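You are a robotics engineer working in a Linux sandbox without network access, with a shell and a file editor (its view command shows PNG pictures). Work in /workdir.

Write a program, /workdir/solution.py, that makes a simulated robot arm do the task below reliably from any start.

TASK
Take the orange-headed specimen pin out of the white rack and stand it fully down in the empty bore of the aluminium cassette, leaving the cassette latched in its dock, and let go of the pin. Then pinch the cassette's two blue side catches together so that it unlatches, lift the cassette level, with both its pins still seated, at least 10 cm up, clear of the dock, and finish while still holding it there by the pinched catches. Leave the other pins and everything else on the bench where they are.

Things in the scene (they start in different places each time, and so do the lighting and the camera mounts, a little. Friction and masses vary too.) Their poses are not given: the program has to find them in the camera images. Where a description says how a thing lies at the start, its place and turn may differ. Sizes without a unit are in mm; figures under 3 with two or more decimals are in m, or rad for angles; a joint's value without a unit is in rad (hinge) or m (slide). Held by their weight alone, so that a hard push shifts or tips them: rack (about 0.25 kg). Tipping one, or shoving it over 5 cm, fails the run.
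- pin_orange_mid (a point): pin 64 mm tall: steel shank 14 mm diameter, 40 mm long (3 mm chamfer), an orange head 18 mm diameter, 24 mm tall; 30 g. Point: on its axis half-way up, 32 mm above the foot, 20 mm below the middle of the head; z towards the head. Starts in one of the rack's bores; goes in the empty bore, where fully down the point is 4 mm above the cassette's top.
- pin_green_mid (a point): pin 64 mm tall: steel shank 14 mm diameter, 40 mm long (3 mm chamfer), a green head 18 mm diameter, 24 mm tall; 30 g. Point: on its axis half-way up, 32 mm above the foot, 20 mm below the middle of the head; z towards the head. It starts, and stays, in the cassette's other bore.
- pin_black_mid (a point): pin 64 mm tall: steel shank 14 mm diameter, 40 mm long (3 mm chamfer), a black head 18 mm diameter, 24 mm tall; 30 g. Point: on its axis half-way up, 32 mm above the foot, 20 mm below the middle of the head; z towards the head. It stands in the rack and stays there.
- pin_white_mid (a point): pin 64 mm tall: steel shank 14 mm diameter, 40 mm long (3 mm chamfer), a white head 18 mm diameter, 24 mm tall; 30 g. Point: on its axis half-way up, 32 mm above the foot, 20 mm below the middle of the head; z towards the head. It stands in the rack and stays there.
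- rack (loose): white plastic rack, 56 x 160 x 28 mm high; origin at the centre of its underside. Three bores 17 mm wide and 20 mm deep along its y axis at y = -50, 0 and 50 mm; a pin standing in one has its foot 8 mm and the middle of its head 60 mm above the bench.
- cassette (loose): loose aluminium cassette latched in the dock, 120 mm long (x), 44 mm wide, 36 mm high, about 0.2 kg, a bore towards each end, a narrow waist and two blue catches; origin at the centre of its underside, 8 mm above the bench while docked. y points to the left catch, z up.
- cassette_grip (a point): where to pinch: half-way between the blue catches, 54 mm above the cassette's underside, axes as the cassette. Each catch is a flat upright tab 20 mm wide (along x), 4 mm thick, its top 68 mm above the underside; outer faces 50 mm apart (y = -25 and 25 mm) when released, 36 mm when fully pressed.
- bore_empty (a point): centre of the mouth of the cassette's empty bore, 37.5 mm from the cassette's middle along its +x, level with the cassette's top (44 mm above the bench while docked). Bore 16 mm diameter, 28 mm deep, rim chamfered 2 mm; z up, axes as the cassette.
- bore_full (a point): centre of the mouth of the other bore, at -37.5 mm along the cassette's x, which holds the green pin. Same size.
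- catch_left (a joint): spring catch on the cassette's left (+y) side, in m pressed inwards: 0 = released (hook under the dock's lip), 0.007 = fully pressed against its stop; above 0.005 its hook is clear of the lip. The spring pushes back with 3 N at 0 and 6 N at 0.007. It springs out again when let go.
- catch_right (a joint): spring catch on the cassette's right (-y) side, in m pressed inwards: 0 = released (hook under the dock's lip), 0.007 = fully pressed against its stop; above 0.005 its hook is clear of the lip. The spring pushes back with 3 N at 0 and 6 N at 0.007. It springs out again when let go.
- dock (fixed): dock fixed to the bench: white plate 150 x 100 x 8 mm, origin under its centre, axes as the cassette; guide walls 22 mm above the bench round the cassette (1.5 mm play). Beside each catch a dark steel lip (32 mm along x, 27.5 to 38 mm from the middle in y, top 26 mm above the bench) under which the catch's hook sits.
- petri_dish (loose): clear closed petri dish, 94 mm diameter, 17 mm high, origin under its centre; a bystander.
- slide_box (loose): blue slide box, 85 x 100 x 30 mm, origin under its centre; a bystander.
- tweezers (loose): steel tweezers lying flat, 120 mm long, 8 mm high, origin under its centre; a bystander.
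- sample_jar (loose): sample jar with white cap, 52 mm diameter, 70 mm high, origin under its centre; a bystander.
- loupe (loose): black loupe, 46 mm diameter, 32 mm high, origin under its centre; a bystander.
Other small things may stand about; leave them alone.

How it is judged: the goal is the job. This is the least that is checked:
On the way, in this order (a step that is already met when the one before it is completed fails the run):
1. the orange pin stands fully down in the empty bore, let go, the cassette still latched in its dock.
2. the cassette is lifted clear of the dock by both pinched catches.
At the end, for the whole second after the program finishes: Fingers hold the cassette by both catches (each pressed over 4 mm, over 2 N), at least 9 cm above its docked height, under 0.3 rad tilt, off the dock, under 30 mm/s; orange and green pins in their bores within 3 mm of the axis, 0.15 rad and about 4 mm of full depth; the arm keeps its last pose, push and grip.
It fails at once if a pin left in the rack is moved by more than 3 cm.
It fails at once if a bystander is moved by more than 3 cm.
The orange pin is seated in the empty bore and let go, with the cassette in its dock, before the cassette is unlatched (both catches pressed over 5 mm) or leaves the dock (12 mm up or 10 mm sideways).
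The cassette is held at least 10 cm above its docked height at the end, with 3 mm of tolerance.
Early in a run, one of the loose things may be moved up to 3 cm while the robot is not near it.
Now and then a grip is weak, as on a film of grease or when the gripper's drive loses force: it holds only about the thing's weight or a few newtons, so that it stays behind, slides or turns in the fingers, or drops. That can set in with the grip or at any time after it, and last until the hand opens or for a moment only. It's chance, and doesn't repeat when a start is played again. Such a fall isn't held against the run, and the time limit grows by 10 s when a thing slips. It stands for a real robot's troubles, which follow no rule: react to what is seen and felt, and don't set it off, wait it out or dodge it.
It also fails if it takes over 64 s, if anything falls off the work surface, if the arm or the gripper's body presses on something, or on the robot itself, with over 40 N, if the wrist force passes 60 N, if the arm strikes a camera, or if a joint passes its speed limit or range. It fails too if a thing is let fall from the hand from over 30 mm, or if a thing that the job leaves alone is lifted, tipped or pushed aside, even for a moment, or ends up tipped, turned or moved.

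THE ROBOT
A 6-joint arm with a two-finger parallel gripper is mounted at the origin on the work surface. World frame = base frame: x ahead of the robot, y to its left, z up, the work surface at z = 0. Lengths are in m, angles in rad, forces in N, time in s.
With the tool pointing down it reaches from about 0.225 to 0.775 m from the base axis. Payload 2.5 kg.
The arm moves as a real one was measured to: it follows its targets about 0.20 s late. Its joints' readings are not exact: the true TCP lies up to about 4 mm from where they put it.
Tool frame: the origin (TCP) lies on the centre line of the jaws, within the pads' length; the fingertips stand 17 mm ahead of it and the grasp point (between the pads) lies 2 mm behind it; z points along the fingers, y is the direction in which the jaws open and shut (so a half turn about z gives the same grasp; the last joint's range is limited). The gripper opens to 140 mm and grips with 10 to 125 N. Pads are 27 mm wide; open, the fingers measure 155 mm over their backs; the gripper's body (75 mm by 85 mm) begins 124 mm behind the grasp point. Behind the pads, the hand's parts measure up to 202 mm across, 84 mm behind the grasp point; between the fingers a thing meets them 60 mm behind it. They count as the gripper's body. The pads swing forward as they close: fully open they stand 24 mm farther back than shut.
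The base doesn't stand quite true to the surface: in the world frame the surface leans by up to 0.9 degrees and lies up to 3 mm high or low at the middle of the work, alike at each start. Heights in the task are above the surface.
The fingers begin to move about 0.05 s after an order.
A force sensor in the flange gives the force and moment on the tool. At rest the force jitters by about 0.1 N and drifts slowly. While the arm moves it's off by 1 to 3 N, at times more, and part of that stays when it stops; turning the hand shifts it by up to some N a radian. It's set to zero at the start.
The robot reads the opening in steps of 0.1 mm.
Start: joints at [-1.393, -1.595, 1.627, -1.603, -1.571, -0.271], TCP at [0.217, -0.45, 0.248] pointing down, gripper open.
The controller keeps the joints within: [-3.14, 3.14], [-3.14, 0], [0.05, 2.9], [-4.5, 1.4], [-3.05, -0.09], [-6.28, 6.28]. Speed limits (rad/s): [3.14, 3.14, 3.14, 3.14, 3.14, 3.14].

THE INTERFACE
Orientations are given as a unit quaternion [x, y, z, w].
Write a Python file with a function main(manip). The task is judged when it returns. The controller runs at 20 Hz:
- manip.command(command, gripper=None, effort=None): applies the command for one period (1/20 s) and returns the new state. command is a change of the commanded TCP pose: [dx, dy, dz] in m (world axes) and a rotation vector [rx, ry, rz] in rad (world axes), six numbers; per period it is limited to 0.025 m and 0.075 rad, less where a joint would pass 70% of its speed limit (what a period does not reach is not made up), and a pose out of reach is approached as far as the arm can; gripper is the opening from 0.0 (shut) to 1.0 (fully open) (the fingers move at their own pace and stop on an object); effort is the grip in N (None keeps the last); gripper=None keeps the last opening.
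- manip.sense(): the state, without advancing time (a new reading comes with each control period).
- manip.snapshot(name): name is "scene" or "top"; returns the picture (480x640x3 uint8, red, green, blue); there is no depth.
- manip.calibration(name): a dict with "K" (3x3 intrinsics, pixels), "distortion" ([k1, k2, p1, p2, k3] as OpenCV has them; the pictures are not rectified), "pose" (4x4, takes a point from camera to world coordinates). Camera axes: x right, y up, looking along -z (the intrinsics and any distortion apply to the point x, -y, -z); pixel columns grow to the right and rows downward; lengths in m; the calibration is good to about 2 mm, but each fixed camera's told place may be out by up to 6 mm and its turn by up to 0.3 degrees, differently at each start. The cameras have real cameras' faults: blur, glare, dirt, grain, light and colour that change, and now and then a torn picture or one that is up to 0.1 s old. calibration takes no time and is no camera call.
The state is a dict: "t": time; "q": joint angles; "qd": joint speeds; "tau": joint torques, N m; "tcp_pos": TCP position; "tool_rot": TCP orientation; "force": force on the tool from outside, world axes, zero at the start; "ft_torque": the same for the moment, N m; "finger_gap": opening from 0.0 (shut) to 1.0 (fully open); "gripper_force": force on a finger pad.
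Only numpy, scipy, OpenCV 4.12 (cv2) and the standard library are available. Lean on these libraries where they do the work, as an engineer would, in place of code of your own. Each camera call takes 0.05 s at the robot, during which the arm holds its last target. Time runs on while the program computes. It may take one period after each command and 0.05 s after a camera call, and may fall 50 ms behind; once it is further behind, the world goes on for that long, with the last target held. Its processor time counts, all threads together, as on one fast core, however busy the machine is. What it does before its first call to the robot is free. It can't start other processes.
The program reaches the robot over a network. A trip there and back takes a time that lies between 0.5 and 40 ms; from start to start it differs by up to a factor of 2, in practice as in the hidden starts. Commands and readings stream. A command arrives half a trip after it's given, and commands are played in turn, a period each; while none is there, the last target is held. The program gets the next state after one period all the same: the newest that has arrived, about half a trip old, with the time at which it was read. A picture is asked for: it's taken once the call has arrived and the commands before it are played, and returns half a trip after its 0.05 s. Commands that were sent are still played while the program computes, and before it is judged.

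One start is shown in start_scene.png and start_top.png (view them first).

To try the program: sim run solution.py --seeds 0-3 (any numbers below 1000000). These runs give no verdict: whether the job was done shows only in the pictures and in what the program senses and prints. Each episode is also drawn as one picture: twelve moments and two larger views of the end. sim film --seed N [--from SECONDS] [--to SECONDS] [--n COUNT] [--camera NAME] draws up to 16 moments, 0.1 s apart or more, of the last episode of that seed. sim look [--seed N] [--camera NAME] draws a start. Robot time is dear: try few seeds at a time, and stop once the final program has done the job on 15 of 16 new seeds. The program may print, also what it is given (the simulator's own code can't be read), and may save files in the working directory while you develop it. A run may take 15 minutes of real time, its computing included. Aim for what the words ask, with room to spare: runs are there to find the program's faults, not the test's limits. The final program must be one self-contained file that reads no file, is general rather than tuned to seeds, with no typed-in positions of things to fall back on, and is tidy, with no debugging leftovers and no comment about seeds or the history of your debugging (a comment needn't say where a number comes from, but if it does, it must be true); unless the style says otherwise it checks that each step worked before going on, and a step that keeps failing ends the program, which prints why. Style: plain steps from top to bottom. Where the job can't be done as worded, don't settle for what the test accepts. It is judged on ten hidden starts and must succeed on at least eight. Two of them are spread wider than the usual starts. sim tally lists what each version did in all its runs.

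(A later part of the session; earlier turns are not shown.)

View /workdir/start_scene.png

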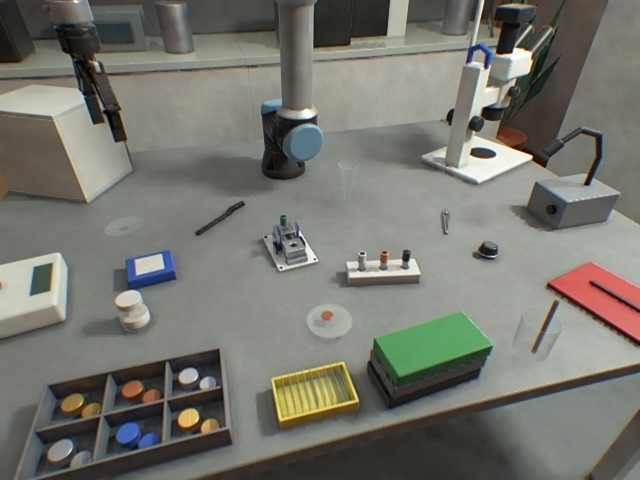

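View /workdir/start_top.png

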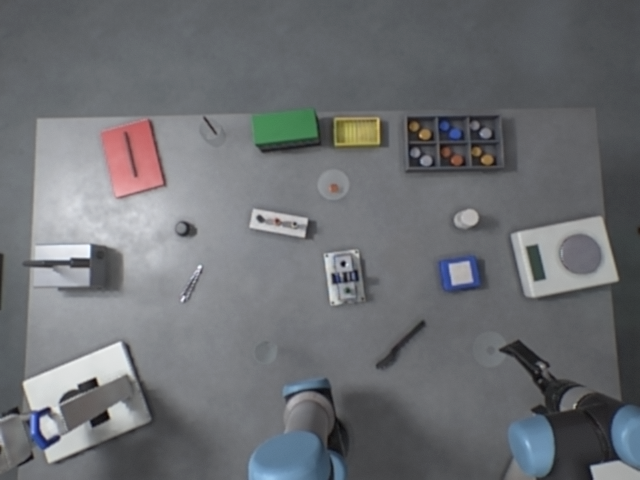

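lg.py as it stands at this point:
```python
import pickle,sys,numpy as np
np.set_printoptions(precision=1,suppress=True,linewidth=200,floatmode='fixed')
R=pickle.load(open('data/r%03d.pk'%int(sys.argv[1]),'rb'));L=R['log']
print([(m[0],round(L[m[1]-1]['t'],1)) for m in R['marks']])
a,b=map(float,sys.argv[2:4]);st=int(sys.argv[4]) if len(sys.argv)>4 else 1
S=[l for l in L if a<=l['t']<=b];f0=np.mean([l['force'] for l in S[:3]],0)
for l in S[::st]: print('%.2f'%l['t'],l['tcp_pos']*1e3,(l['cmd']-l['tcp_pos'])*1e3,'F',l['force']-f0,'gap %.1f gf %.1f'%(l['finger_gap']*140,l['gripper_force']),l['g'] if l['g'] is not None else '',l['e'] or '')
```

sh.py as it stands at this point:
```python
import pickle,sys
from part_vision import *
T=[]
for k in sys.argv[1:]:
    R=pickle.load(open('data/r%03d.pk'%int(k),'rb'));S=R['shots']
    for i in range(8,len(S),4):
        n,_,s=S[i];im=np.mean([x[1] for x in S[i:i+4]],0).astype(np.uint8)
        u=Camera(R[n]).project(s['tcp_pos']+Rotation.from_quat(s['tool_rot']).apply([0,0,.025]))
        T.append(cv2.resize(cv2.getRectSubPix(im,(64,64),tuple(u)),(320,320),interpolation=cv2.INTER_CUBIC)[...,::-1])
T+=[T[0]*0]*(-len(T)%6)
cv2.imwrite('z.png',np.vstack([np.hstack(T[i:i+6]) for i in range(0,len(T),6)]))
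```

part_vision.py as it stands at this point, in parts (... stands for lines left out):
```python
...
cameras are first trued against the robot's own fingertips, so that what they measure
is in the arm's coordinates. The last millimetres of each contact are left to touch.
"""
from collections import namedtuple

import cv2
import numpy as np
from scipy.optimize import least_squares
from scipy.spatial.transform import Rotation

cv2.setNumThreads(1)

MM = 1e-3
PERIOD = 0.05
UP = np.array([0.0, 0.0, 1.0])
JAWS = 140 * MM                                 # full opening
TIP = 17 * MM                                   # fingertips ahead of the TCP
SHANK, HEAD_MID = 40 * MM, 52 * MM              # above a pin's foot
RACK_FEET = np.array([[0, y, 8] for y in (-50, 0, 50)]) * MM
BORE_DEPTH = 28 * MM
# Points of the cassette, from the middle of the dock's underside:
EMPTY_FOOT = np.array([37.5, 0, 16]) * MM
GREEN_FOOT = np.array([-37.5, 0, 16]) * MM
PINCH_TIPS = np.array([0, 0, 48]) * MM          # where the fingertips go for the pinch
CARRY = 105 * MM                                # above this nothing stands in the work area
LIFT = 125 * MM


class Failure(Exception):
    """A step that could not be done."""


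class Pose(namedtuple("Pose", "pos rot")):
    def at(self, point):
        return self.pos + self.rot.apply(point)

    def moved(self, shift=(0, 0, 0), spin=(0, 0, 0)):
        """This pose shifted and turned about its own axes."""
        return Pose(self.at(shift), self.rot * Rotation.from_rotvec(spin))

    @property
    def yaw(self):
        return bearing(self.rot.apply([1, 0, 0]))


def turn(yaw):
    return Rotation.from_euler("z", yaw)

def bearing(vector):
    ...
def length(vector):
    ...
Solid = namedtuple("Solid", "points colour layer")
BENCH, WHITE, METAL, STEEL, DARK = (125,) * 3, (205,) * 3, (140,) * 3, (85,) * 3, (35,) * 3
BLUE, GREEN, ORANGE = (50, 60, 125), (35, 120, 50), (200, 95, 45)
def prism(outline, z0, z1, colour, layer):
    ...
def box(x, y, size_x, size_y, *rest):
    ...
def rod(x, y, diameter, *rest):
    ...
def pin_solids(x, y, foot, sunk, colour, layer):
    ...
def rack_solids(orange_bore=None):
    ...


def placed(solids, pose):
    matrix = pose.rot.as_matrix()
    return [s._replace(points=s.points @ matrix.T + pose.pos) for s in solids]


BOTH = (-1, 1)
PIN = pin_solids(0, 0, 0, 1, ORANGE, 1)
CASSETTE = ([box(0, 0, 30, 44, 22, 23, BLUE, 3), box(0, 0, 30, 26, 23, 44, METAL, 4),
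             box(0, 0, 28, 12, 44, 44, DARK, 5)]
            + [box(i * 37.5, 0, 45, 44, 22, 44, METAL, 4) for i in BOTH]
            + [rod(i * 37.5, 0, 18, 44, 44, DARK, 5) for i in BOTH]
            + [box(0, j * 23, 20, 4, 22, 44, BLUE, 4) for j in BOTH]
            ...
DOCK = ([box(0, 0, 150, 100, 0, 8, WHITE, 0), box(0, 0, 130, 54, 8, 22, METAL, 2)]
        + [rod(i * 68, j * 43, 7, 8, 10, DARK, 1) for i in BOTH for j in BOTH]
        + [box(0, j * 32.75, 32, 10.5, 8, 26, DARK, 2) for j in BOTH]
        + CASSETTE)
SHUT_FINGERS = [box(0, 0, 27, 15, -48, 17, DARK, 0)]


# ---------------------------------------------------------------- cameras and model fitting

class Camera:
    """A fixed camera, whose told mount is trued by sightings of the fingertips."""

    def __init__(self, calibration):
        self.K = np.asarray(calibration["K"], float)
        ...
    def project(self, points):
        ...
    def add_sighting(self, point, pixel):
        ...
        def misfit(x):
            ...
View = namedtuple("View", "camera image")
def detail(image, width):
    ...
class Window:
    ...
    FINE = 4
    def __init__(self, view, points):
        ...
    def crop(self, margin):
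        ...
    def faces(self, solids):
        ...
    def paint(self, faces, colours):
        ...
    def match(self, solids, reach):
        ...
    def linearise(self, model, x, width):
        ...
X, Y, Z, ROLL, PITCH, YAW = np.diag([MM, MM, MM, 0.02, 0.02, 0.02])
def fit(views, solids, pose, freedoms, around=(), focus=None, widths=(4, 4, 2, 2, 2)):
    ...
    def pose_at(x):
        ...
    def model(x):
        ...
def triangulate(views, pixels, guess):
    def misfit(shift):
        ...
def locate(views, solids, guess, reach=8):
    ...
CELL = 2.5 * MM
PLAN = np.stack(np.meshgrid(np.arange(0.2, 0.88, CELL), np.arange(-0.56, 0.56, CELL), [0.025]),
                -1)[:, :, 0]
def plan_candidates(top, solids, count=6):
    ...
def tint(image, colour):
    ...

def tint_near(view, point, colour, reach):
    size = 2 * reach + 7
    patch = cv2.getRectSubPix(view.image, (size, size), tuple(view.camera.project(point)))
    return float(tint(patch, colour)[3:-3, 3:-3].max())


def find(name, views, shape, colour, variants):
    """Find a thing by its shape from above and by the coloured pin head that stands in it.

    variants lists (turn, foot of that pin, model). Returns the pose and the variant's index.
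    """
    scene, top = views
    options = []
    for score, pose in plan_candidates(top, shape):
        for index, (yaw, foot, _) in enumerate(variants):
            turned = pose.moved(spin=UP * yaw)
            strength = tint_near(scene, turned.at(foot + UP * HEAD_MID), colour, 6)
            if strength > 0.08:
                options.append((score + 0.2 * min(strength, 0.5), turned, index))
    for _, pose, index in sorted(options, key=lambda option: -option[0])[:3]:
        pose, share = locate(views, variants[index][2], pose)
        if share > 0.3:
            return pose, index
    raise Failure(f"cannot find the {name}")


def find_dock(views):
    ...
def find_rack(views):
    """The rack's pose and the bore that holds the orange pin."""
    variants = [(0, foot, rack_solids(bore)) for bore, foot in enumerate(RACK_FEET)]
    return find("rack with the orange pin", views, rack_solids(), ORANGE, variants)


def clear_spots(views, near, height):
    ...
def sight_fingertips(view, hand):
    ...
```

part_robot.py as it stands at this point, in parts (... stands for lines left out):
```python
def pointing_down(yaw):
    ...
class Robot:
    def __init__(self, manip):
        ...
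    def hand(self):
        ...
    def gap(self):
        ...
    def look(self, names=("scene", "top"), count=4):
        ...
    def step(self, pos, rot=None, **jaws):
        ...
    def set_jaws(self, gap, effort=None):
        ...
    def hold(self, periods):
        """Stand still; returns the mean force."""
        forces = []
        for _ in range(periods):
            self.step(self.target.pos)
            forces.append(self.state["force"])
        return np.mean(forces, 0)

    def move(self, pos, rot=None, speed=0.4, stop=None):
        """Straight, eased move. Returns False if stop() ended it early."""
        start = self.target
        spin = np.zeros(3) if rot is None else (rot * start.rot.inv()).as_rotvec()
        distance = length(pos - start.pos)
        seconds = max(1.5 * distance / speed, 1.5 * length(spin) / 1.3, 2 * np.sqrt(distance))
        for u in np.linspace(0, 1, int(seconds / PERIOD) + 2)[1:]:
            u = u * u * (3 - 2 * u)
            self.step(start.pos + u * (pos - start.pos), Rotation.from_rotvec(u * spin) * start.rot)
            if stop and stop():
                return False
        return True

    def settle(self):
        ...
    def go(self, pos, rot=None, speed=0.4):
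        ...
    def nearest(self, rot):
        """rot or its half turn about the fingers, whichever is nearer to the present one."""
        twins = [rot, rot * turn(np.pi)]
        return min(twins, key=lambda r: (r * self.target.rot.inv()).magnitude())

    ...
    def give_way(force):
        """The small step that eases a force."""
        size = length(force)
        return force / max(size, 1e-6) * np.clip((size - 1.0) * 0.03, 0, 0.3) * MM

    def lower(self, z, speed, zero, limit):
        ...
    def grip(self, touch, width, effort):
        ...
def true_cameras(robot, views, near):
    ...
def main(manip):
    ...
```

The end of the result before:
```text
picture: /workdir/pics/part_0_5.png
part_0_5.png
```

```bash
cd /workdir; python3 - <<'E'
s=open('part_vision.py').read()
s=s.replace('''PINCH_TIPS = np.array([0, 0, 48]) * MM          # where the fingertips go for the pinch
CARRY = 105 * MM                                # above this nothing stands in the work area
LIFT = 125 * MM
''','''PINCH_TIPS = np.array([0, 0, 49]) * MM          # where the fingertips go for the pinch
CARRY = 105 * MM                                # clears what stands in the work area
TRAVEL = 245 * MM                               # clears the glassware near the robot's base
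LIFT = 125 * MM
PIN_GRIP, CATCH_GRIP = 12, 22                   # N
''')
s=s.replace('''    @property
    def yaw(self):''','''    def within(self, frame):
        """This pose as seen from another."""
        return Pose(frame.rot.inv().apply(self.pos - frame.pos), frame.rot.inv() * self.rot)

    def carrying(self, local):
        """The world pose of something whose pose within this one is given."""
        return Pose(self.at(local.pos), self.rot * local.rot)

    @property
    def axis(self):
        return self.rot.apply(UP)

    @property
    def yaw(self):''')
a=s.index("BOTH = (-1, 1)");b=s.index("# ---------------------------------------------------------------- cameras")
s=s[:a]+'''def cassette_solids(lowest, catch_y):
    """The cassette from a height upwards, measured like the dock it stands in."""
    return ([box(0, 0, 30, 2 * catch_y - 2, lowest, lowest + 1, BLUE, 3),
             box(0, 0, 30, 26, lowest + 1, 44, METAL, 4), box(0, 0, 28, 12, 44, 44, DARK, 5)]
            + [box(i * 37.5, 0, 45, 44, lowest, 44, METAL, 4) for i in BOTH]
            + [rod(i * 37.5, 0, 18, 44, 44, DARK, 5) for i in BOTH]
            + [box(0, j * catch_y, 20, 4, lowest, 44, BLUE, 4) for j in BOTH]
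            + [box(0, j * catch_y, 20, 4, 44, 76, BLUE, 7) for j in BOTH]
            + pin_solids(-37.5, 0, 16, 28, GREEN, 6))


def finger_solids(camera, hand, gap, far_layer, near_layer):
    """The two pads, in world coordinates."""
    near = np.sign(hand.rot.inv().apply(camera.origin - hand.pos)[1])
    return placed([box(0, side * (gap / 2 + 3.75), 27, 7.5, -48, 17, DARK, layer)
                   for side, layer in ((-near, far_layer), (near, near_layer))], hand)


BOTH = (-1, 1)
PIN = pin_solids(0, 0, 0, 1, ORANGE, 1)
SEATED_PIN = pin_solids(37.5, 0, 16, 28, ORANGE, 6)
BARE_DOCK = ([box(0, 0, 150, 100, 0, 8, WHITE, 0), box(0, 0, 130, 54, 8, 22, METAL, 2)]
             + [rod(i * 68, j * 43, 7, 8, 10, DARK, 1) for i in BOTH for j in BOTH]
             + [box(0, j * 32.75, 32, 10.5, 8, 26, DARK, 2) for j in BOTH])
DOCK = BARE_DOCK + cassette_solids(22, 23)
SHUT_FINGERS = [box(0, 0, 27, 15, -48, 17, DARK, 0)]


'''+s[b:]
a=s.index("def find(name")
s=s[:a]+'''def orange_pin_at(scene, foot):
    return tint_near(scene, foot + UP * HEAD_MID, ORANGE, 1) > 0.15


def find(views, shape, colour, variants):
    """Find a thing by its shape from above and by the coloured pin head that stands in it.

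    variants lists (turn, foot of that pin, model). Returns the pose and the variant's index,
    or None.
    """
    scene, top = views
    options = []
    for score, pose in plan_candidates(top, shape):
        for index, (yaw, foot, _) in enumerate(variants):
            turned = pose.moved(spin=UP * yaw)
            strength = tint_near(scene, turned.at(foot + UP * HEAD_MID), colour, 6)
            if strength > 0.08:
                options.append((score + 0.2 * min(strength, 0.5), turned, index))
    for _, pose, index in sorted(options, key=lambda option: -option[0])[:3]:
        pose, share = locate(views, variants[index][2], pose)
        if share > 0.35:
            return pose, index
    return None


def find_dock(views):
    return find(views, DOCK, GREEN, [(yaw, GREEN_FOOT, DOCK) for yaw in (0, np.pi)])


def find_rack(views):
    """The rack's pose and the bore that holds the orange pin, or None."""
    variants = [(0, foot, rack_solids(bore)) for bore, foot in enumerate(RACK_FEET)]
    return find(views, rack_solids(), ORANGE, variants)


def sample(view, image, points):
    """The values of a one-channel image of a view at world points."""
    col, row = np.moveaxis(view.camera.project(points), -1, 0)
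    return map_coordinates(image, [row, col], order=1, mode="nearest")


def clutter(view, blur):
    """How far from plain a picture is round each pixel."""
    grey = np.log(view.image.mean(-1) + 20)
    return cv2.GaussianBlur(np.abs(detail(cv2.GaussianBlur(grey, (0, 0), 1), 4)), (0, 0), blur)


def change(view, earlier):
    """How much each pixel differs from an earlier view, soft changes of light aside."""
    ratio = np.log((view.image + 20) / (earlier.image + 20))
    return np.abs(detail(ratio, 10)).mean(-1)


def find_fallen_pin(views, earlier):
    """The pose of the orange pin wherever it has come to rest since an earlier look, or None."""
    scene, top = views
    orange = [tint(view.image, ORANGE) for view in views]
    fresh = (orange[0] > 0.15) & ~(cv2.dilate(tint(earlier[0].image, ORANGE), np.ones((3, 3))) > 0.1)
    _, _, stats, centres = cv2.connectedComponentsWithStats(np.uint8(fresh))
    changes = [change(now, then) for now, then in zip(views, earlier)]
    axes = np.array([UP] + [[np.cos(a) * np.cos(e), np.sin(a) * np.cos(e), np.sin(e)]
                            for e in (0.05, -0.4, 0.5) for a in np.arange(36) * np.pi / 18])
    shanks = -axes[:, None] * np.linspace(16, 48, 9)[:, None] * MM
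    best, best_share = None, 0.3
    for area, centre in zip(stats[1:, cv2.CC_STAT_AREA], centres[1:]):
        if not 10 < area < 250:
            continue
        # The head is where the scene camera's line of sight crosses orange in the top picture.
        low, high = (triangulate([scene], [centre], np.array([0.5, 0, z])) for z in (0, 0.11))
        sight = np.linspace(low, high, 100)
        head = sight[sample(top, orange[1], sight).argmax()]
        votes = sum(sample(v, c, head + shanks).mean(1) for v, c in zip(views, changes))
        votes[(head + shanks)[:, -1, 2] < -5 * MM] = 0
        axis = axes[votes.argmax()]
        rot = Rotation.align_vectors([axis], [UP])[0]
        centred = placed(PIN, Pose(-UP * HEAD_MID, turn(0)))
        pose, share = fit(views, centred, Pose(head, rot), [X, Y, Z, 2 * ROLL, 2 * PITCH])
        print("  fallen", area, head, axis, pose.pos, pose.axis, share) #DBG
        if share > best_share:
            best, best_share = pose.moved(-UP * HEAD_MID), share
    return best


def find_cassette(views, dock):
    """The pose of the cassette after it came down on or beside its dock, or None."""
    solids = cassette_solids(22, 23) + SEATED_PIN
    points = np.vstack([s.points for s in solids])
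    options = []
    for yaw in np.linspace(-0.6, 0.6, 9):
        guess = dock.moved(spin=UP * yaw)
        shifts, scores = zip(*[Window(v, guess.at(points)).match(placed(solids, guess), 22)
                               for v in views])
        pixels = [v.camera.project(guess.pos) + shift for v, shift in zip(views, shifts)]
        options.append((sum(scores), Pose(triangulate(views, pixels, guess.pos), guess.rot)))
    guess = max(options, key=lambda option: option[0])[1]
    pose, share = fit(views, solids, guess, [X, Y, Z, ROLL, PITCH, YAW], placed(BARE_DOCK, dock),
                      widths=(4, 4, 4, 2, 2, 2))
    print("  cassette", pose.within(dock).pos * 1e3, pose.within(dock).rot.as_rotvec(), share) #DBG
    return pose if share > 0.3 else None


def clear_spots(view, near, height):
    """Three places in the air near a point that a camera sees against a plain background."""
    spots = PLAN[::8, ::8].reshape(-1, 3) * [1, 1, 0] + UP * height
    spots = spots[(spots[:, 0] > 0.51) & (np.hypot(*spots.T[:2]) < 0.7)]
    cost = sample(view, clutter(view, 9), spots) + 0.08 * np.hypot(*(spots - near).T[:2])
    for _ in range(3):
        spot = spots[cost.argmin()]
        yield spot
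        cost += np.linalg.norm(spots - spot, axis=1) < 0.05


def sight_fingertips(view, hand):
    """The pixel at which a camera sees the shut fingertips, or None."""
    facing = np.sign(hand.rot.inv().apply(view.camera.origin - hand.pos)[0])
    focus = box(13 * facing, 0, 1, 15, 3, 17, DARK, 0).points
    tip, across = hand.at(UP * TIP), view.camera.axes.T[:2]
    shift, score = Window(view, hand.at(focus)).match(placed(SHUT_FINGERS, hand), 8)
    guess = hand.pos + shift @ across * length(tip - view.camera.origin) / view.camera.K[0, 0]
    freedoms = [np.r_[hand.rot.inv().apply(axis) * MM, 0, 0, 0] for axis in across]
    seen, share = fit([view], SHUT_FINGERS, Pose(guess, hand.rot), freedoms, focus=focus)
    print("  tip", shift, round(score, 2), round(share, 2), view.camera.project(seen.at(UP * TIP)) - view.camera.project(tip)) #DBG
    if score < 0.75 or share < 0.65 or length(seen.pos - guess) > 4 * MM:
        return None
    return view.camera.project(seen.at(UP * TIP))

'''
s=s.replace("from scipy.optimize","from scipy.ndimage import map_coordinates\nfrom scipy.optimize")
open('part_vision.py','w').write(s)
E
cat > part_robot.py <<'E'

# ---------------------------------------------------------------- the arm

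def pointing_down(yaw):
    return turn(yaw) * Rotation.from_euler("x", np.pi)


class Robot:
    def __init__(self, manip):
        self.manip = manip
        self.cameras = {name: Camera(manip.calibration(name)) for name in ("scene", "top")}
        self.state = manip.sense()
        self.target = self.hand
        self.effort = 0

    @property
    def hand(self):
        return Pose(np.array(self.state["tcp_pos"]), Rotation.from_quat(self.state["tool_rot"]))

    @property
    def gap(self):
        return self.state["finger_gap"] * JAWS

    def empty(self):
        return self.gap < 8 * MM

    def weak(self):
        return self.empty() or self.state["gripper_force"] < 0.5 * self.effort

    def look(self, name, count=4):
        """The mean of a few frames, without each pixel's two extremes."""
        frames = np.array([self.manip.snapshot(name) for _ in range(count)])
        total = frames.sum(0, dtype=np.float32) - frames.min(0) - frames.max(0)
        self.state = self.manip.sense()
        return View(self.cameras[name], total / (count - 2))

    def look_both(self):
        return [self.look(name) for name in self.cameras]

    def step(self, pos, rot=None, **jaws):
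        rot = self.target.rot if rot is None else rot
        change = np.r_[pos - self.target.pos, (rot * self.target.rot.inv()).as_rotvec()]
        self.state = self.manip.command(change, **jaws)
        self.target = Pose(pos, rot)

    def set_jaws(self, gap):
        self.step(self.target.pos, gripper=gap / JAWS)

    def hold(self, periods):
        """Stand still; returns the mean force."""
        forces = []
        for _ in range(periods):
            self.step(self.target.pos)
            forces.append(self.state["force"])
        return np.mean(forces, 0)

    def move(self, pos, rot=None, speed=0.4, stop=None):
        """Straight, eased move. Returns False if stop() ended it early."""
        start = self.target
        spin = np.zeros(3) if rot is None else (rot * start.rot.inv()).as_rotvec()
        distance = length(pos - start.pos)
        seconds = max(1.5 * distance / speed, 1.5 * length(spin) / 1.3, 2 * np.sqrt(distance))
        for u in np.linspace(0, 1, int(seconds / PERIOD) + 2)[1:]:
            u = u * u * (3 - 2 * u)
            self.step(start.pos + u * (pos - start.pos), Rotation.from_rotvec(u * spin) * start.rot)
            if stop and stop():
                return False
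        return True

    def go(self, pos, rot=None, speed=0.4):
        """Move through free space and wait for the arm to arrive."""
        rot = self.target.rot if rot is None else rot
        for _ in range(2):
            self.move(pos, rot, speed)
            for _ in range(18):
                self.hold(1)
                if length(self.hand.pos - pos) < 0.3 * MM and np.abs(self.state["qd"]).max() < 0.03:
                    return
            self.target = self.hand         # a command that was cut short is not made up
        raise Failure(f"the arm does not get to {np.round(pos, 3)}")

    def above(self, pos, z):
        return np.r_[pos[:2], z]

    def rise(self, z):
        if self.target.pos[2] < z:
            self.move(self.above(self.target.pos, z))

    def nearest(self, rot):
        """rot or its half turn about the fingers, whichever is nearer to the present one."""
        return min(rot, rot * turn(np.pi), key=lambda r: (r * self.target.rot.inv()).magnitude())

    @staticmethod
    def give_way(force):
        """The small step that eases a force."""
        size = length(force)
        return force / max(size, 1e-6) * np.clip((size - 1.0) * 0.03, 0, 0.3) * MM

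    def feel_down(self, stages, limit=4):
        """Go down through (height, speed) stages, giving way sideways. True if stopped by contact."""
        zero = self.hold(3)
        for z, speed in stages:
            while self.target.pos[2] > z + 1e-6:
                force = self.state["force"] - zero
                if force[2] > limit:
                    self.step(self.hand.pos + UP * 0.5 * MM)
                    self.hold(3)
                    return True
                drop = min(speed * PERIOD, self.target.pos[2] - z)
                self.step(self.target.pos + self.give_way(force * [1, 1, 0]) - UP * drop)
        return False

    def grip(self, touch, width, effort):
        """Close slowly from a gap of touch to width and firm up; afresh if the grip is weak.

        The hand gives way meanwhile, which centres it and makes up for the pads' swing.
        """
        self.effort = effort
        closing = [(gap, 10) for gap in np.arange(touch + 6 * MM, width - 6 * MM, -1.5 * MM)]
        firming = [(0, e) for e in np.linspace(10, effort, 6)] + [(0, effort)] * 3
        for _ in range(3):
            zero = self.hold(3)
            for gap, newtons in closing + firming:
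                self.step(self.target.pos + self.give_way(self.state["force"] - zero),
                          gripper=gap / JAWS, effort=newtons)
            if not self.weak() or self.empty():
                break
            print("weak grip: gripping afresh")
            self.release(touch + 10 * MM)
        return not self.weak() and abs(self.gap - width + 2 * MM) < 4 * MM

    def release(self, gap):
        self.set_jaws(gap)
        self.hold(5)

    def stand_back(self):
        """Get out of both cameras' way and look."""
        self.rise(CARRY + TIP)
        self.move(self.above(self.target.pos, TRAVEL), pointing_down(self.target.yaw))
        self.go(np.array([0.3, np.clip(self.target.pos[1], -0.2, 0.2), TRAVEL]))
        return self.look_both()

    def fly_to(self, pos, rot):
        """Go to a pose at or above the carrying height, keeping clear of the glassware."""
        if self.target.pos[0] < 0.35:
            self.move(self.above(pos, TRAVEL), pointing_down(Pose(pos, rot).yaw))
        self.go(pos, rot)


# ---------------------------------------------------------------- steps: looking

def survey(robot):
    """Returns the pictures, the dock's pose, the rack's pose and the orange pin's bore."""
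    for _ in range(3):
        views = robot.look_both()
        dock, rack = find_dock(views), find_rack(views)
        if dock and rack:
            return views, dock[0], *rack
    raise Failure("cannot find the " + ("rack with the orange pin" if dock else "dock"))


def true_camera(robot, name, background, near):
    """Show the shut fingertips to a camera near a point and correct its mount by what it sees."""
    lean = Rotation.from_euler("y", -0.8 if name == "top" else 0)
    robot.set_jaws(0)
    for spot in clear_spots(background, near, CARRY + 30 * MM):
        robot.fly_to(spot, robot.nearest(lean * pointing_down(0)))
        view = robot.look(name)
        pixel = sight_fingertips(view, robot.hand)
        if pixel is not None:
            view.camera.add_sighting(robot.hand.at(UP * TIP), pixel)
            return
    raise Failure(f"the {name} camera does not see the fingertips")


def racked_pin(rack, bore):
    """The pin's pose, turned so that jaws along its y axis pass between its neighbours."""
    return Pose(rack.at(RACK_FEET[bore]), turn(rack.yaw + np.pi / 2))


def confirm_pin(robot, rack, bore):
    """From above the pin, check that the rack has stayed put. Returns the pin's pose or None."""
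    pin = racked_pin(rack, bore)
    robot.set_jaws(36 * MM)
    robot.fly_to(robot.above(pin.pos, CARRY + TIP), robot.nearest(pointing_down(pin.yaw)))
    scene = robot.look("scene")
    now, share = locate([scene], rack_solids(bore), rack, reach=16)
    print("  again", (racked_pin(now, bore).pos - pin.pos) * 1e3, share) #DBG
    stayed = share > 0.3 and length(racked_pin(now, bore).pos - pin.pos) < 2.5 * MM
    return pin if stayed and orange_pin_at(scene, pin.pos) else None


def search_pin(views, earlier):
    """The pin's pose, in the rack or wherever else it is, or None."""
    found = find_rack(views)
    if found and orange_pin_at(views[0], racked_pin(*found).pos):
        return racked_pin(*found)
    return find_fallen_pin(views, earlier)


def inspect_pin(robot, background, near, held):
    """Measure how the pin sits between the pads. Returns its pose within the hand."""
    centred = placed(PIN, Pose(-UP * HEAD_MID, turn(0)))
    foot = robot.target.carrying(held).pos
    spot = next(clear_spots(background, near, CARRY + 25 * MM))
    robot.go(robot.target.pos + robot.above(spot, CARRY) - foot)
    scene, hand = robot.look("scene"), robot.hand
    head = hand.carrying(held).moved(UP * HEAD_MID)
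    jaw_axis = head.rot.inv().apply(hand.rot.apply([0, 1, 0]))
    freedoms = [Z, np.r_[np.cross(jaw_axis, UP) * MM, 0, 0, 0], np.r_[0, 0, 0, jaw_axis * 0.03]]
    pads = finger_solids(scene.camera, hand, 18, 0, 4)
    focus = box(0, 0, 50, 50, -70, 12, DARK, 0).points
    seen, _ = max((fit([scene], centred, head.moved(-UP * slid, jaw_axis * swung), freedoms, pads,
                       focus, widths=(4, 4, 3, 3))
                   for slid in (0, 10 * MM) for swung in (0, -0.25, 0.25)), key=lambda f: f[1])
    print("  inspect", seen.within(head).pos * 1e3, seen.within(head).rot.as_rotvec(), _) #DBG
    return seen.moved(-UP * HEAD_MID).within(hand)


# ---------------------------------------------------------------- steps: the pin

def pick_up(robot, pin, lean=0.0):
    """Grip the pin by its head and lift it. Returns its pose within the hand, or None.

    A lying pin is gripped from straight above, or with the hand leaning over its head end.
    """
    standing = pin.axis[2] > 0.85
    if standing:
        rot = pointing_down(pin.yaw)
        pos = pin.at(UP * HEAD_MID) + UP * (SHANK - HEAD_MID + TIP)
    else:
        rot = turn(bearing(pin.axis)) * Rotation.from_euler("y", lean) * pointing_down(0)
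        lowest_edge = rot.apply([13.5 * MM * np.sign(lean), 0, TIP])
        pos = pin.at(UP * HEAD_MID) - UP * 7 * MM - lowest_edge
    robot.set_jaws(36 * MM)
    robot.fly_to(robot.above(pos, CARRY + TIP), robot.nearest(rot))
    if standing:
        robot.go(pos)
        pin = Pose(pin.pos + (pin.axis - UP) * HEAD_MID, turn(0))       # the pads set it upright
    else:
        robot.go(pos + UP * 12 * MM)
        if robot.feel_down([(pos[2], 0.005)], limit=2.5):
            robot.move(robot.target.pos + UP * MM)
    if robot.grip(18 * MM, 18 * MM, PIN_GRIP):
        held = pin.within(robot.hand)
        held = Pose(held.pos - [0, held.at(UP * HEAD_MID)[1], 0], held.rot)     # and centre it
        start = robot.target.pos
        if robot.move(start + UP * (CARRY - pin.pos[2]), speed=0.2, stop=robot.weak):
            return held
        print("the pin slipped while being lifted")
        if not robot.empty():
            robot.step(robot.hand.pos)
            robot.feel_down([(start[2], 0.04)])
    robot.release(32 * MM)
    return None


def lean_cost(top, busy, head, axis):
    """How crowded the space is that a hand leaning over a lying pin's head would take up."""
    along = np.r_[axis[:2], 0] / length(axis[:2])
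    wrist = head + 0.25 * along
    if min(wrist[0], head[0]) < 0.44 or length(wrist[:2]) > 0.78 or abs(wrist[1]) > 0.4:
        return np.inf
    strip = [head + along * a + np.cross(UP, along) * b * (0.025 + max(a, 0) / 2)
             for a in np.arange(-0.02, 0.1, 0.01) for b in np.linspace(-1, 1, 7)]
    return sample(top, busy, np.array(strip)).max()


def lay_in_the_open(robot, top, busy, pin, bench):
    """Move a lying pin to where there is room to grip it with a leaning hand."""
    places = [(np.array([x, y, bench + 9 * MM]), np.array([0, side, 0.0]))
              for x in np.arange(0.47, 0.66, 0.03) for y in np.arange(-0.3, 0.31, 0.04)
              for side in BOTH]
    head, axis = min(places, key=lambda place: lean_cost(top, busy, *place)
                     + 0.02 * length(place[0] - pin.pos))
    held = pick_up(robot, pin)
    if held:
        rot = turn(bearing(axis) - bearing(pin.axis)) * robot.target.rot
        robot.go(robot.above(head, robot.target.pos[2]), rot)
        down = head[2] - rot.apply(held.at(UP * HEAD_MID))[2]
        robot.go(robot.above(head, down + 25 * MM))
        robot.feel_down([(down + 7 * MM, 0.03), (down - 5 * MM, 0.005)], limit=2.5)
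        robot.release(32 * MM)


def upright_over(robot, dock, held):
    """The turn of the hand that holds the pin upright with the fingers clear of the catches."""
    rot = Rotation.align_vectors([UP], [robot.target.carrying(held).axis])[0] * robot.target.rot
    fingers = rot.apply(UP)
    if fingers[2] < -0.95:
        return min((turn(dock.yaw - Pose(0, rot).yaw + half) * rot for half in (0, np.pi)),
                   key=lambda r: (r * rot.inv()).magnitude())
    # A leaning hand leans away from the catches, to the side that leaves the wrist in easy reach.
    options = [turn(dock.yaw + side * 1.15 - bearing(-fingers)) * rot for side in BOTH]
    return min(options, key=lambda r: length((dock.pos - r.apply(UP) * 0.35)[:2] - [0.55, 0]))


def insert(robot, background, dock, held):
    """Stand the held pin in the empty bore and let go. False if it was lost on the way."""
    seat = dock.at(EMPTY_FOOT)
    leaning = robot.target.axis[2] > -0.95
    if leaning:
        rot = upright_over(robot, dock, held)
        robot.move(robot.above(seat, CARRY + 80 * MM), pointing_down(robot.target.yaw))
        robot.move(robot.target.pos, pointing_down(Pose(0, rot).yaw))
        robot.move(robot.target.pos, rot)
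    for attempt, aside in enumerate([(0, 0), (0, 0), (4, 0), (-4, 0), (0, 4), (0, -4)]):
        if (leaning and attempt == 0 or attempt == 1) and not robot.empty():
            held = inspect_pin(robot, background, seat, held)
        rot = upright_over(robot, dock, held)
        seated = seat + np.r_[aside, 0] * MM - rot.apply(held.pos)
        mouth = seated[2] + BORE_DEPTH
        if not robot.move(seated + UP * (CARRY - seat[2]), rot, speed=0.3, stop=robot.empty):
            return False
        robot.go(robot.above(seated, mouth + 24 * MM))
        if robot.empty():
            return False
        robot.feel_down([(mouth + 3 * MM, 0.025), (mouth - 7 * MM, 0.009),
                         (seated[2] + 5 * MM, 0.025), (seated[2] - 5 * MM, 0.005)])
        print("  contact", (robot.hand.pos - seated) * 1e3, robot.state["t"]) #DBG
        if robot.hand.pos[2] < mouth - 6 * MM or robot.weak():
            robot.release(28 * MM)
            return True
        print("the pin met the cassette's top: trying again")
        robot.rise(seated[2] + CARRY - seat[2])
    raise Failure("the pin does not enter the bore")


def hover_over_catches(robot, cassette):
    robot.rise(CARRY + TIP)
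    robot.set_jaws(68 * MM)
    tips = cassette.at(PINCH_TIPS + UP * 60 * MM)
    robot.fly_to(tips + cassette.axis * TIP, robot.nearest(cassette.rot * pointing_down(0)))


def transfer_pin(robot, views, dock, rack, bore):
    """Get the orange pin from the rack into the cassette, wherever a slip may leave it."""
    seat = dock.at(EMPTY_FOOT)
    pin = confirm_pin(robot, rack, bore)
    for _ in range(6):
        if pin is None:
            print("looking for the orange pin again")
            now = robot.stand_back()
            if orange_pin_at(now[0], seat):
                return
            pin = search_pin(now, views)
            if pin is None:
                continue
        held = None
        if pin.axis[2] > 0.85:
            held = pick_up(robot, pin)
        else:
            head, busy = pin.at(UP * HEAD_MID), clutter(views[1], 2)
            print("  lean cost", lean_cost(views[1], busy, head, pin.axis)) #DBG
            if head[2] < dock.pos[2] + 16 * MM and lean_cost(views[1], busy, head, pin.axis) < 0.04:
                held = pick_up(robot, pin, np.pi / 4)
            else:
                lay_in_the_open(robot, views[1], busy, pin, dock.pos[2])
        if held and insert(robot, views[0], dock, held):
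            hover_over_catches(robot, dock)
            if orange_pin_at(robot.look("scene"), seat):
                return
        pin = None
    raise Failure("the orange pin could not be found and seated")


# ---------------------------------------------------------------- steps: the cassette

def hangs_level(robot, held):
    """Whether the scene camera sees the cassette still level and high in the fingers."""
    scene, hand = robot.look("scene"), robot.hand
    pivot = Pose(PINCH_TIPS + UP * 12 * MM, turn(0))
    solids = placed(cassette_solids(8, 16) + SEATED_PIN, Pose(-pivot.pos, turn(0)))
    expected = hand.carrying(held).carrying(pivot)
    pads = finger_solids(scene.camera, hand, 36, 6, 9)
    seen, share = max((fit([scene], solids, expected.moved(-UP * slid), [Y, Z, PITCH], pads)
                       for slid in (0, 8 * MM, 16 * MM)), key=lambda f: f[1])
    print("  hang", seen.within(expected).pos * 1e3, seen.axis, share) #DBG
    robot.hold(1)
    return (share > 0.25 and seen.axis[2] > np.cos(0.15) and not robot.weak()
            and seen.pos[2] > expected.pos[2] - 7 * MM)


def lift_cassette(robot, dock):
    """Pinch the catches and lift. After a slip, set the cassette down and grip it afresh."""
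    cassette, tries = dock, 3
    for attempt in range(1, tries + 1):
        hover_over_catches(robot, cassette)
        robot.go(cassette.at(PINCH_TIPS + UP * TIP))
        if robot.grip(50 * MM, 36 * MM, CATCH_GRIP):
            start, held, zero = robot.target, cassette.within(robot.hand), robot.hold(2)
            print("  pinch", (start.pos - cassette.at(PINCH_TIPS + UP * TIP)) * 1e3, robot.gap) #DBG

            def trouble():
                return robot.weak() or robot.state["force"][2] < zero[2] - 15

            level = turn(cassette.yaw) * cassette.rot.inv() * start.rot
            top = robot.above(start.pos, dock.pos[2] + PINCH_TIPS[2] + TIP + LIFT)
            if (robot.move(start.pos + UP * 6 * MM, speed=0.015, stop=trouble)
                    and robot.move(top, level, speed=0.12, stop=trouble)):
                robot.hold(8)
                if hangs_level(robot, held):
                    return
            print("the cassette slipped or stuck")
            if attempt == tries:
                break
            if not robot.empty():
                robot.step(robot.hand.pos)
                robot.move(robot.above(start.pos, min(robot.target.pos[2], start.pos[2] + 45 * MM)),
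                           start.rot, speed=0.2, stop=robot.empty)
                robot.hold(4)
            if not robot.empty():
                robot.feel_down([(start.pos[2] - 2 * MM, 0.012)], limit=5)
        robot.release(68 * MM)
        cassette = find_cassette(robot.stand_back(), dock)
        if cassette is None:
            raise Failure("the cassette is not upright on or beside its dock")
    raise Failure("the cassette could not be held level by its catches")


def main(manip):
    robot = Robot(manip)
    try:
        views, dock, rack, bore = survey(robot)
        backgrounds = dict(zip(robot.cameras, views))
        for name, near in (("scene", dock), ("top", dock), ("top", rack), ("scene", rack)):
            true_camera(robot, name, backgrounds[name], near.pos)
        dock, _ = locate(views, DOCK, dock)
        rack, _ = locate(views, rack_solids(bore), rack)
        print("  dock", dock.pos, dock.yaw, "rack", rack.pos, rack.yaw, robot.state["t"]) #DBG

        transfer_pin(robot, views, dock, rack, bore)
        print("the orange pin is seated")

        lift_cassette(robot, dock)
        print("the cassette is held clear of its dock")
    except Failure as failure:
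        print(f"giving up: {failure}")
E
cat > mk.sh <<'E'
cat part_vision.py part_robot.py devtail.py > dev.py
cat part_vision.py part_robot.py | grep -v '#DBG' > solution.py
E
sh mk.sh; sim run dev.py --seeds 5,9-11
```

```text
seed 5: ran (31.52 s, 0.92 s of it while the program computed)
  peaks (forces smoothed over 0.04 s; joint_speed as a share of its limit): {'wrist_N': 8.58, 'joint_speed': 0.63}
  printed:
      tip [ 0 -1] 0.95 0.85 [-0.2838 -1.4521]
      tip [0 1] 0.9 0.91 [-0.9155  0.9413]
      tip [0 0] 0.95 0.95 [ 0.4772 -0.2406]
      tip [0 0] 0.93 0.86 [ 0.2936 -0.476 ]
      dock [ 0.5465 -0.1392 -0.0027] -0.18696807416512323 rack [ 0.5715  0.1169 -0.0027] 2.8992311318461943 10.2667
      again [-0.1855 -0.6322  0.0002] 0.5346159174417537
      contact [ 0.2432 -0.1478  2.0016] 22.3167
    the orange pin is seated
      pinch [-0.3052  0.1379  1.8461] 0.03278
      hang [0.     1.4918 1.842 ] [ 0.0026 -0.0007  1.    ] 0.5531250559219599
    the cassette is held clear of its dock
    record 12
seed 9: ran (31.93 s, 0.94 s of it while the program computed)
  peaks (forces smoothed over 0.04 s; joint_speed as a share of its limit): {'wrist_N': 8.49, 'joint_speed': 0.62}
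  printed:
      tip [ 1 -2] 0.94 0.91 [ 0.9717 -2.1713]
      tip [-1 -2] 0.91 0.9 [-1.6051 -2.0663]
      tip [-1  0] 0.93 0.87 [-0.2466  0.1681]
      tip [ 0 -1] 0.97 0.87 [-0.0323 -0.9033]
      dock [ 0.4328 -0.206  -0.0024] 0.3402313223417032 rack [ 0.4965  0.1807 -0.0021] 0.07604518517712909 10.5917
      again [-0.5436 -0.2681  0.0013] 0.5149393444165649
      contact [ 0.0653 -0.1167  3.0085] 22.775
    the orange pin is seated
      pinch [-0.2904  0.1014  1.748 ] 0.03278
      hang [-0.      0.9836 -0.252 ] [0.0423 0.0141 0.999 ] 0.4939328302292362
    the cassette is held clear of its dock
    record 13
seed 10: ran (32.49 s, 0.99 s of it while the program computed)
  peaks (forces smoothed over 0.04 s; joint_speed as a share of its limit): {'wrist_N': 8.16, 'joint_speed': 0.64}
  printed:
      tip [ 3 -2] 0.97 0.9 [ 2.8568 -1.7576]
      tip [-1  0] 0.93 0.93 [-0.2627  0.3455]
      tip [0 0] 0.9 0.87 [-0.1592  0.2076]
      tip [0 1] 0.95 0.92 [-0.2922  0.8494]
      dock [ 0.5566  0.0641 -0.0042] -0.22309397250794052 rack [ 0.5269 -0.1505 -0.0002] 0.38925343620544706 10.85
      again [ 0.0012 -0.0749 -0.    ] 0.5933764510629976
      contact [ 0.055  -0.0182 -3.79  ] 23.1833
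    the orange pin is seated
      pinch [-0.4209  0.047   1.8994] 0.03278
      hang [ 0.     -0.5285  1.5439] [-0.0026  0.0007  1.    ] 0.5447606033830845
    the cassette is held clear of its dock
    record 15
seed 11: ran (32.82 s, 0.96 s of it while the program computed)
  peaks (forces smoothed over 0.04 s; joint_speed as a share of its limit): {'wrist_N': 8.34, 'joint_speed': 0.64}
  printed:
      tip [-2 -2] 0.93 0.85 [-1.4995 -2.1736]
      tip [-1  3] 0.94 0.93 [-0.301   3.0214]
      tip [ 0 -1] 0.89 0.93 [-0.1315 -0.6447]
      tip [0 0] 0.93 0.9 [-0.1453  0.5333]
      dock [ 0.5016  0.0593 -0.0037] -0.5399040157170616 rack [ 0.4648 -0.1724  0.0001] 2.4383770247724237 10.8833
      again [ 0.2654  0.1924 -0.0003] 0.6475019306255282
    weak grip: gripping afresh
      contact [ 0.1516 -0.1253  2.2691] 23.6583
    the orange pin is seated
      pinch [-0.4364  0.1281  1.7759] 0.03278
      hang [-0.      1.6237  1.5468] [-0.0192  0.012   0.9997] 0.4848879752714216
    the cassette is held clear of its dock
    record 14
seed 5 drawn, picture: /workdir/pics/film_37_5.png
seed 9 drawn, picture: /workdir/pics/film_37_9.png
seed 10 drawn, picture: /workdir/pics/film_37_10.png
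seed 11 drawn, picture: /workdir/pics/film_37_11.png
4 run
```

```bash
cd /workdir; python3 lg.py 15 13.3 24.4 4; python3 sh.py 15 14
```

View /workdir/z.png

```text
[]
13.43 [ 526.9 -150.5  122.0] [0.0 0.0 0.0] F [-0.1 -0.0  0.0] gap 36.1 gf 0.0 0.2571428571428572 
13.63 [ 526.9 -150.5  122.0] [ 0.0  0.0 -5.9] F [-0.2  0.0  0.1] gap 36.1 gf 0.0  
13.83 [ 527.1 -150.7  114.6] [ -0.3   0.1 -29.6] F [ 0.7 -0.6  0.6] gap 36.1 gf 0.0  
14.03 [ 527.2 -150.7   88.7] [ -0.3   0.2 -23.9] F [-0.6 -0.5 -1.2] gap 36.1 gf 0.0  
14.23 [ 526.8 -150.5   69.4] [ 0.1 -0.0 -4.6] F [ 0.4 -0.3 -1.2] gap 36.1 gf 0.0  
14.43 [ 526.9 -150.5   65.4] [ 0.0 -0.0 -0.6] F [-0.2 -0.1 -0.3] gap 36.1 gf 0.0  
14.63 [ 526.9 -150.5   64.9] [ 0.0 -0.0 -0.1] F [-0.1 -0.2 -0.3] gap 36.1 gf 0.0  
14.83 [ 526.9 -150.5   64.8] [ 0.0 -0.0 -0.0] F [-0.1 -0.1 -0.0] gap 23.7 gf 0.0 0.14999999999999997 10
15.03 [ 526.9 -150.5   64.8] [0.0 0.0 0.0] F [-1.0 -0.4  0.7] gap 17.3 gf 10.2 0.10714285714285708 10
15.23 [ 526.8 -150.6   64.8] [0.1 0.0 0.0] F [-0.4 -0.0 -0.4] gap 17.3 gf 9.9 0.0 10.8
15.43 [ 526.9 -150.5   64.8] [0.0 0.0 0.0] F [-0.2 -0.1 -0.5] gap 17.3 gf 8.9 0.0 12
15.63 [ 526.9 -150.5   64.8] [ 0.0 -0.0  4.7] F [-0.2 -0.1 -0.7] gap 17.4 gf 7.5  
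15.83 [ 526.7 -150.4   70.9] [ 0.2 -0.1 28.1] F [ 1.1 -0.3 -2.0] gap 17.4 gf 7.5  
16.03 [ 527.0 -150.6   96.4] [-0.1  0.1 40.4] F [ 1.0 -0.5 -1.3] gap 17.4 gf 7.5  
16.23 [ 527.3 -150.8  131.2] [-0.5  0.3 29.6] F [ 0.8 -0.6  0.5] gap 17.4 gf 7.5  
16.43 [ 527.3 -150.5  155.1] [2.6 9.6 6.9] F [ 0.3 -0.4 -0.0] gap 17.4 gf 7.5  
16.63 [ 530.4 -140.0  161.0] [11.1 35.2  1.0] F [-0.7 -1.2 -0.1] gap 17.4 gf 7.5  
16.83 [ 541.0 -107.8  161.8] [16.8 53.8  0.2] F [-0.7 -0.2 -0.9] gap 17.4 gf 7.5  
17.03 [556.6 -60.4 162.0] [18.0 58.8  0.0] F [-0.7 -0.6 -0.9] gap 17.4 gf 7.5  
17.23 [573.0  -9.7 162.0] [14.8 49.0 -0.1] F [ 0.4 -1.6  0.4] gap 17.4 gf 7.5  
17.43 [585.9  31.6 162.0] [ 7.3 24.3 -0.0] F [ 1.2 -1.7 -0.3] gap 17.4 gf 7.5  
17.63 [591.9  51.3 160.8] [  1.3   4.5 -16.0] F [-0.0 -2.4 -0.3] gap 17.4 gf 7.5  
17.83 [593.1  55.2 145.9] [ -0.0   0.7 -23.7] F [ 0.8 -1.8  0.6] gap 17.4 gf 7.5  
18.03 [593.0  55.8 126.9] [ 0.1  0.1 -6.1] F [ 0.8 -2.5 -1.1] gap 17.4 gf 7.5  
18.23 [593.1  55.8 121.7] [ 0.1  0.0 -0.9] F [ 0.7 -2.8 -0.5] gap 17.4 gf 7.5  
18.43 [593.1  55.9 120.9] [ 0.0 -0.0 -0.1] F [ 0.5 -2.4 -0.0] gap 17.4 gf 7.5  
18.63 [593.1  55.9 120.8] [ 0.0 -0.0 -2.5] F [ 0.6 -2.5 -0.4] gap 17.4 gf 7.5  
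18.83 [593.1  55.8 118.5] [-0.0  0.0 -5.1] F [ 0.5 -2.5 -0.7] gap 17.4 gf 7.5  
19.03 [593.1  55.8 113.9] [ 0.0 -0.0 -5.6] F [ 0.6 -2.3 -0.3] gap 17.4 gf 7.5  
19.23 [593.1  55.8 109.0] [ 0.0 -0.0 -5.6] F [ 0.9 -2.7 -0.2] gap 17.4 gf 7.5  
19.43 [593.1  55.8 104.0] [ 0.0 -0.0 -4.6] F [ 0.5 -2.5  0.1] gap 17.4 gf 7.5  
19.63 [593.1  55.9 100.1] [ 0.0 -0.0 -2.5] F [ 0.4 -2.5 -0.5] gap 17.4 gf 7.5  
19.83 [593.1  55.8  97.9] [ 0.0  0.0 -2.1] F [ 0.3 -2.5  0.1] gap 17.4 gf 7.5  
20.03 [593.1  55.9  96.0] [ 0.0 -0.0 -2.0] F [ 0.3 -2.8 -0.3] gap 17.4 gf 7.5  
20.23 [593.1  55.9  94.2] [ 0.0 -0.0 -2.0] F [ 0.5 -2.6 -0.0] gap 17.4 gf 7.5  
20.43 [593.1  55.9  92.4] [ 0.0 -0.0 -2.0] F [ 0.2 -2.5  0.0] gap 17.4 gf 7.5  
20.63 [593.1  55.8  90.6] [ 0.0 -0.0 -3.3] F [ 0.3 -2.7 -0.2] gap 17.4 gf 7.5  
20.83 [593.1  55.8  87.6] [ 0.0  0.0 -5.2] F [ 0.5 -2.8 -0.6] gap 17.4 gf 7.5  
21.03 [593.1  55.8  82.9] [ 0.0  0.0 -5.6] F [ 0.5 -2.4 -0.0] gap 17.4 gf 7.5  
21.23 [593.1  55.8  78.0] [ 0.0  0.0 -4.4] F [ 0.1 -2.9 -0.1] gap 17.4 gf 7.5  
21.43 [593.1  55.8  74.3] [ 0.1  0.0 -1.7] F [ 0.6 -2.5 -0.8] gap 17.4 gf 7.5  
21.63 [593.1  55.8  72.8] [ 0.0  0.0 -1.2] F [ 0.3 -2.6 -0.3] gap 17.4 gf 7.5  
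21.83 [593.1  55.8  71.7] [ 0.0  0.0 -1.1] F [ 0.4 -2.8 -0.4] gap 17.4 gf 7.5  
22.03 [593.1  55.8  70.7] [-0.0  0.0 -1.2] F [ 0.5 -2.9  0.7] gap 17.4 gf 7.6  
22.23 [593.2  55.8  69.8] [-0.1  0.0 -1.2] F [ 0.6 -2.8  0.6] gap 17.4 gf 7.5  
22.43 [593.2  55.8  68.8] [-0.1  0.0 -1.2] F [ 0.7 -2.6  0.9] gap 17.4 gf 7.5  
22.63 [593.2  55.8  67.8] [-0.1  0.0 -1.2] F [ 0.5 -2.9  0.7] gap 17.4 gf 7.5  
22.83 [593.2  55.8  66.8] [-0.1  0.0 -1.2] F [ 0.4 -2.6  0.7] gap 17.4 gf 7.5  
23.03 [593.2  55.8  65.8] [-0.1  0.0 -1.2] F [ 0.3 -2.5  1.0] gap 17.4 gf 7.5  
23.23 [593.2  55.8  64.8] [-0.0  0.0 -1.0] F [ 0.4 -2.6  0.8] gap 17.4 gf 7.5 0.19999999999999998 
23.43 [593.1  55.8  64.0] [ 0.0  0.0 -0.2] F [ 0.3 -2.8 -0.1] gap 28.0 gf 0.0  
23.63 [593.0  55.9  64.1] [ 0.1 -0.0 12.3] F [ 0.5 -2.7 -0.3] gap 28.0 gf 0.0  
23.83 [593.0  55.8  76.7] [ 0.1 -0.0 32.8] F [ 0.0 -2.3 -2.4] gap 28.0 gf 0.0  
24.03 [593.5  55.8 104.4] [-0.3  0.0 17.6] F [ 1.1 -2.8 -0.1] gap 28.0 gf 0.0 0.4857142857142857 
24.23 [592.0  56.1 119.1] [-17.2   3.9   2.9] F [ 1.3 -2.3 -0.2] gap 66.3 gf 0.0
```

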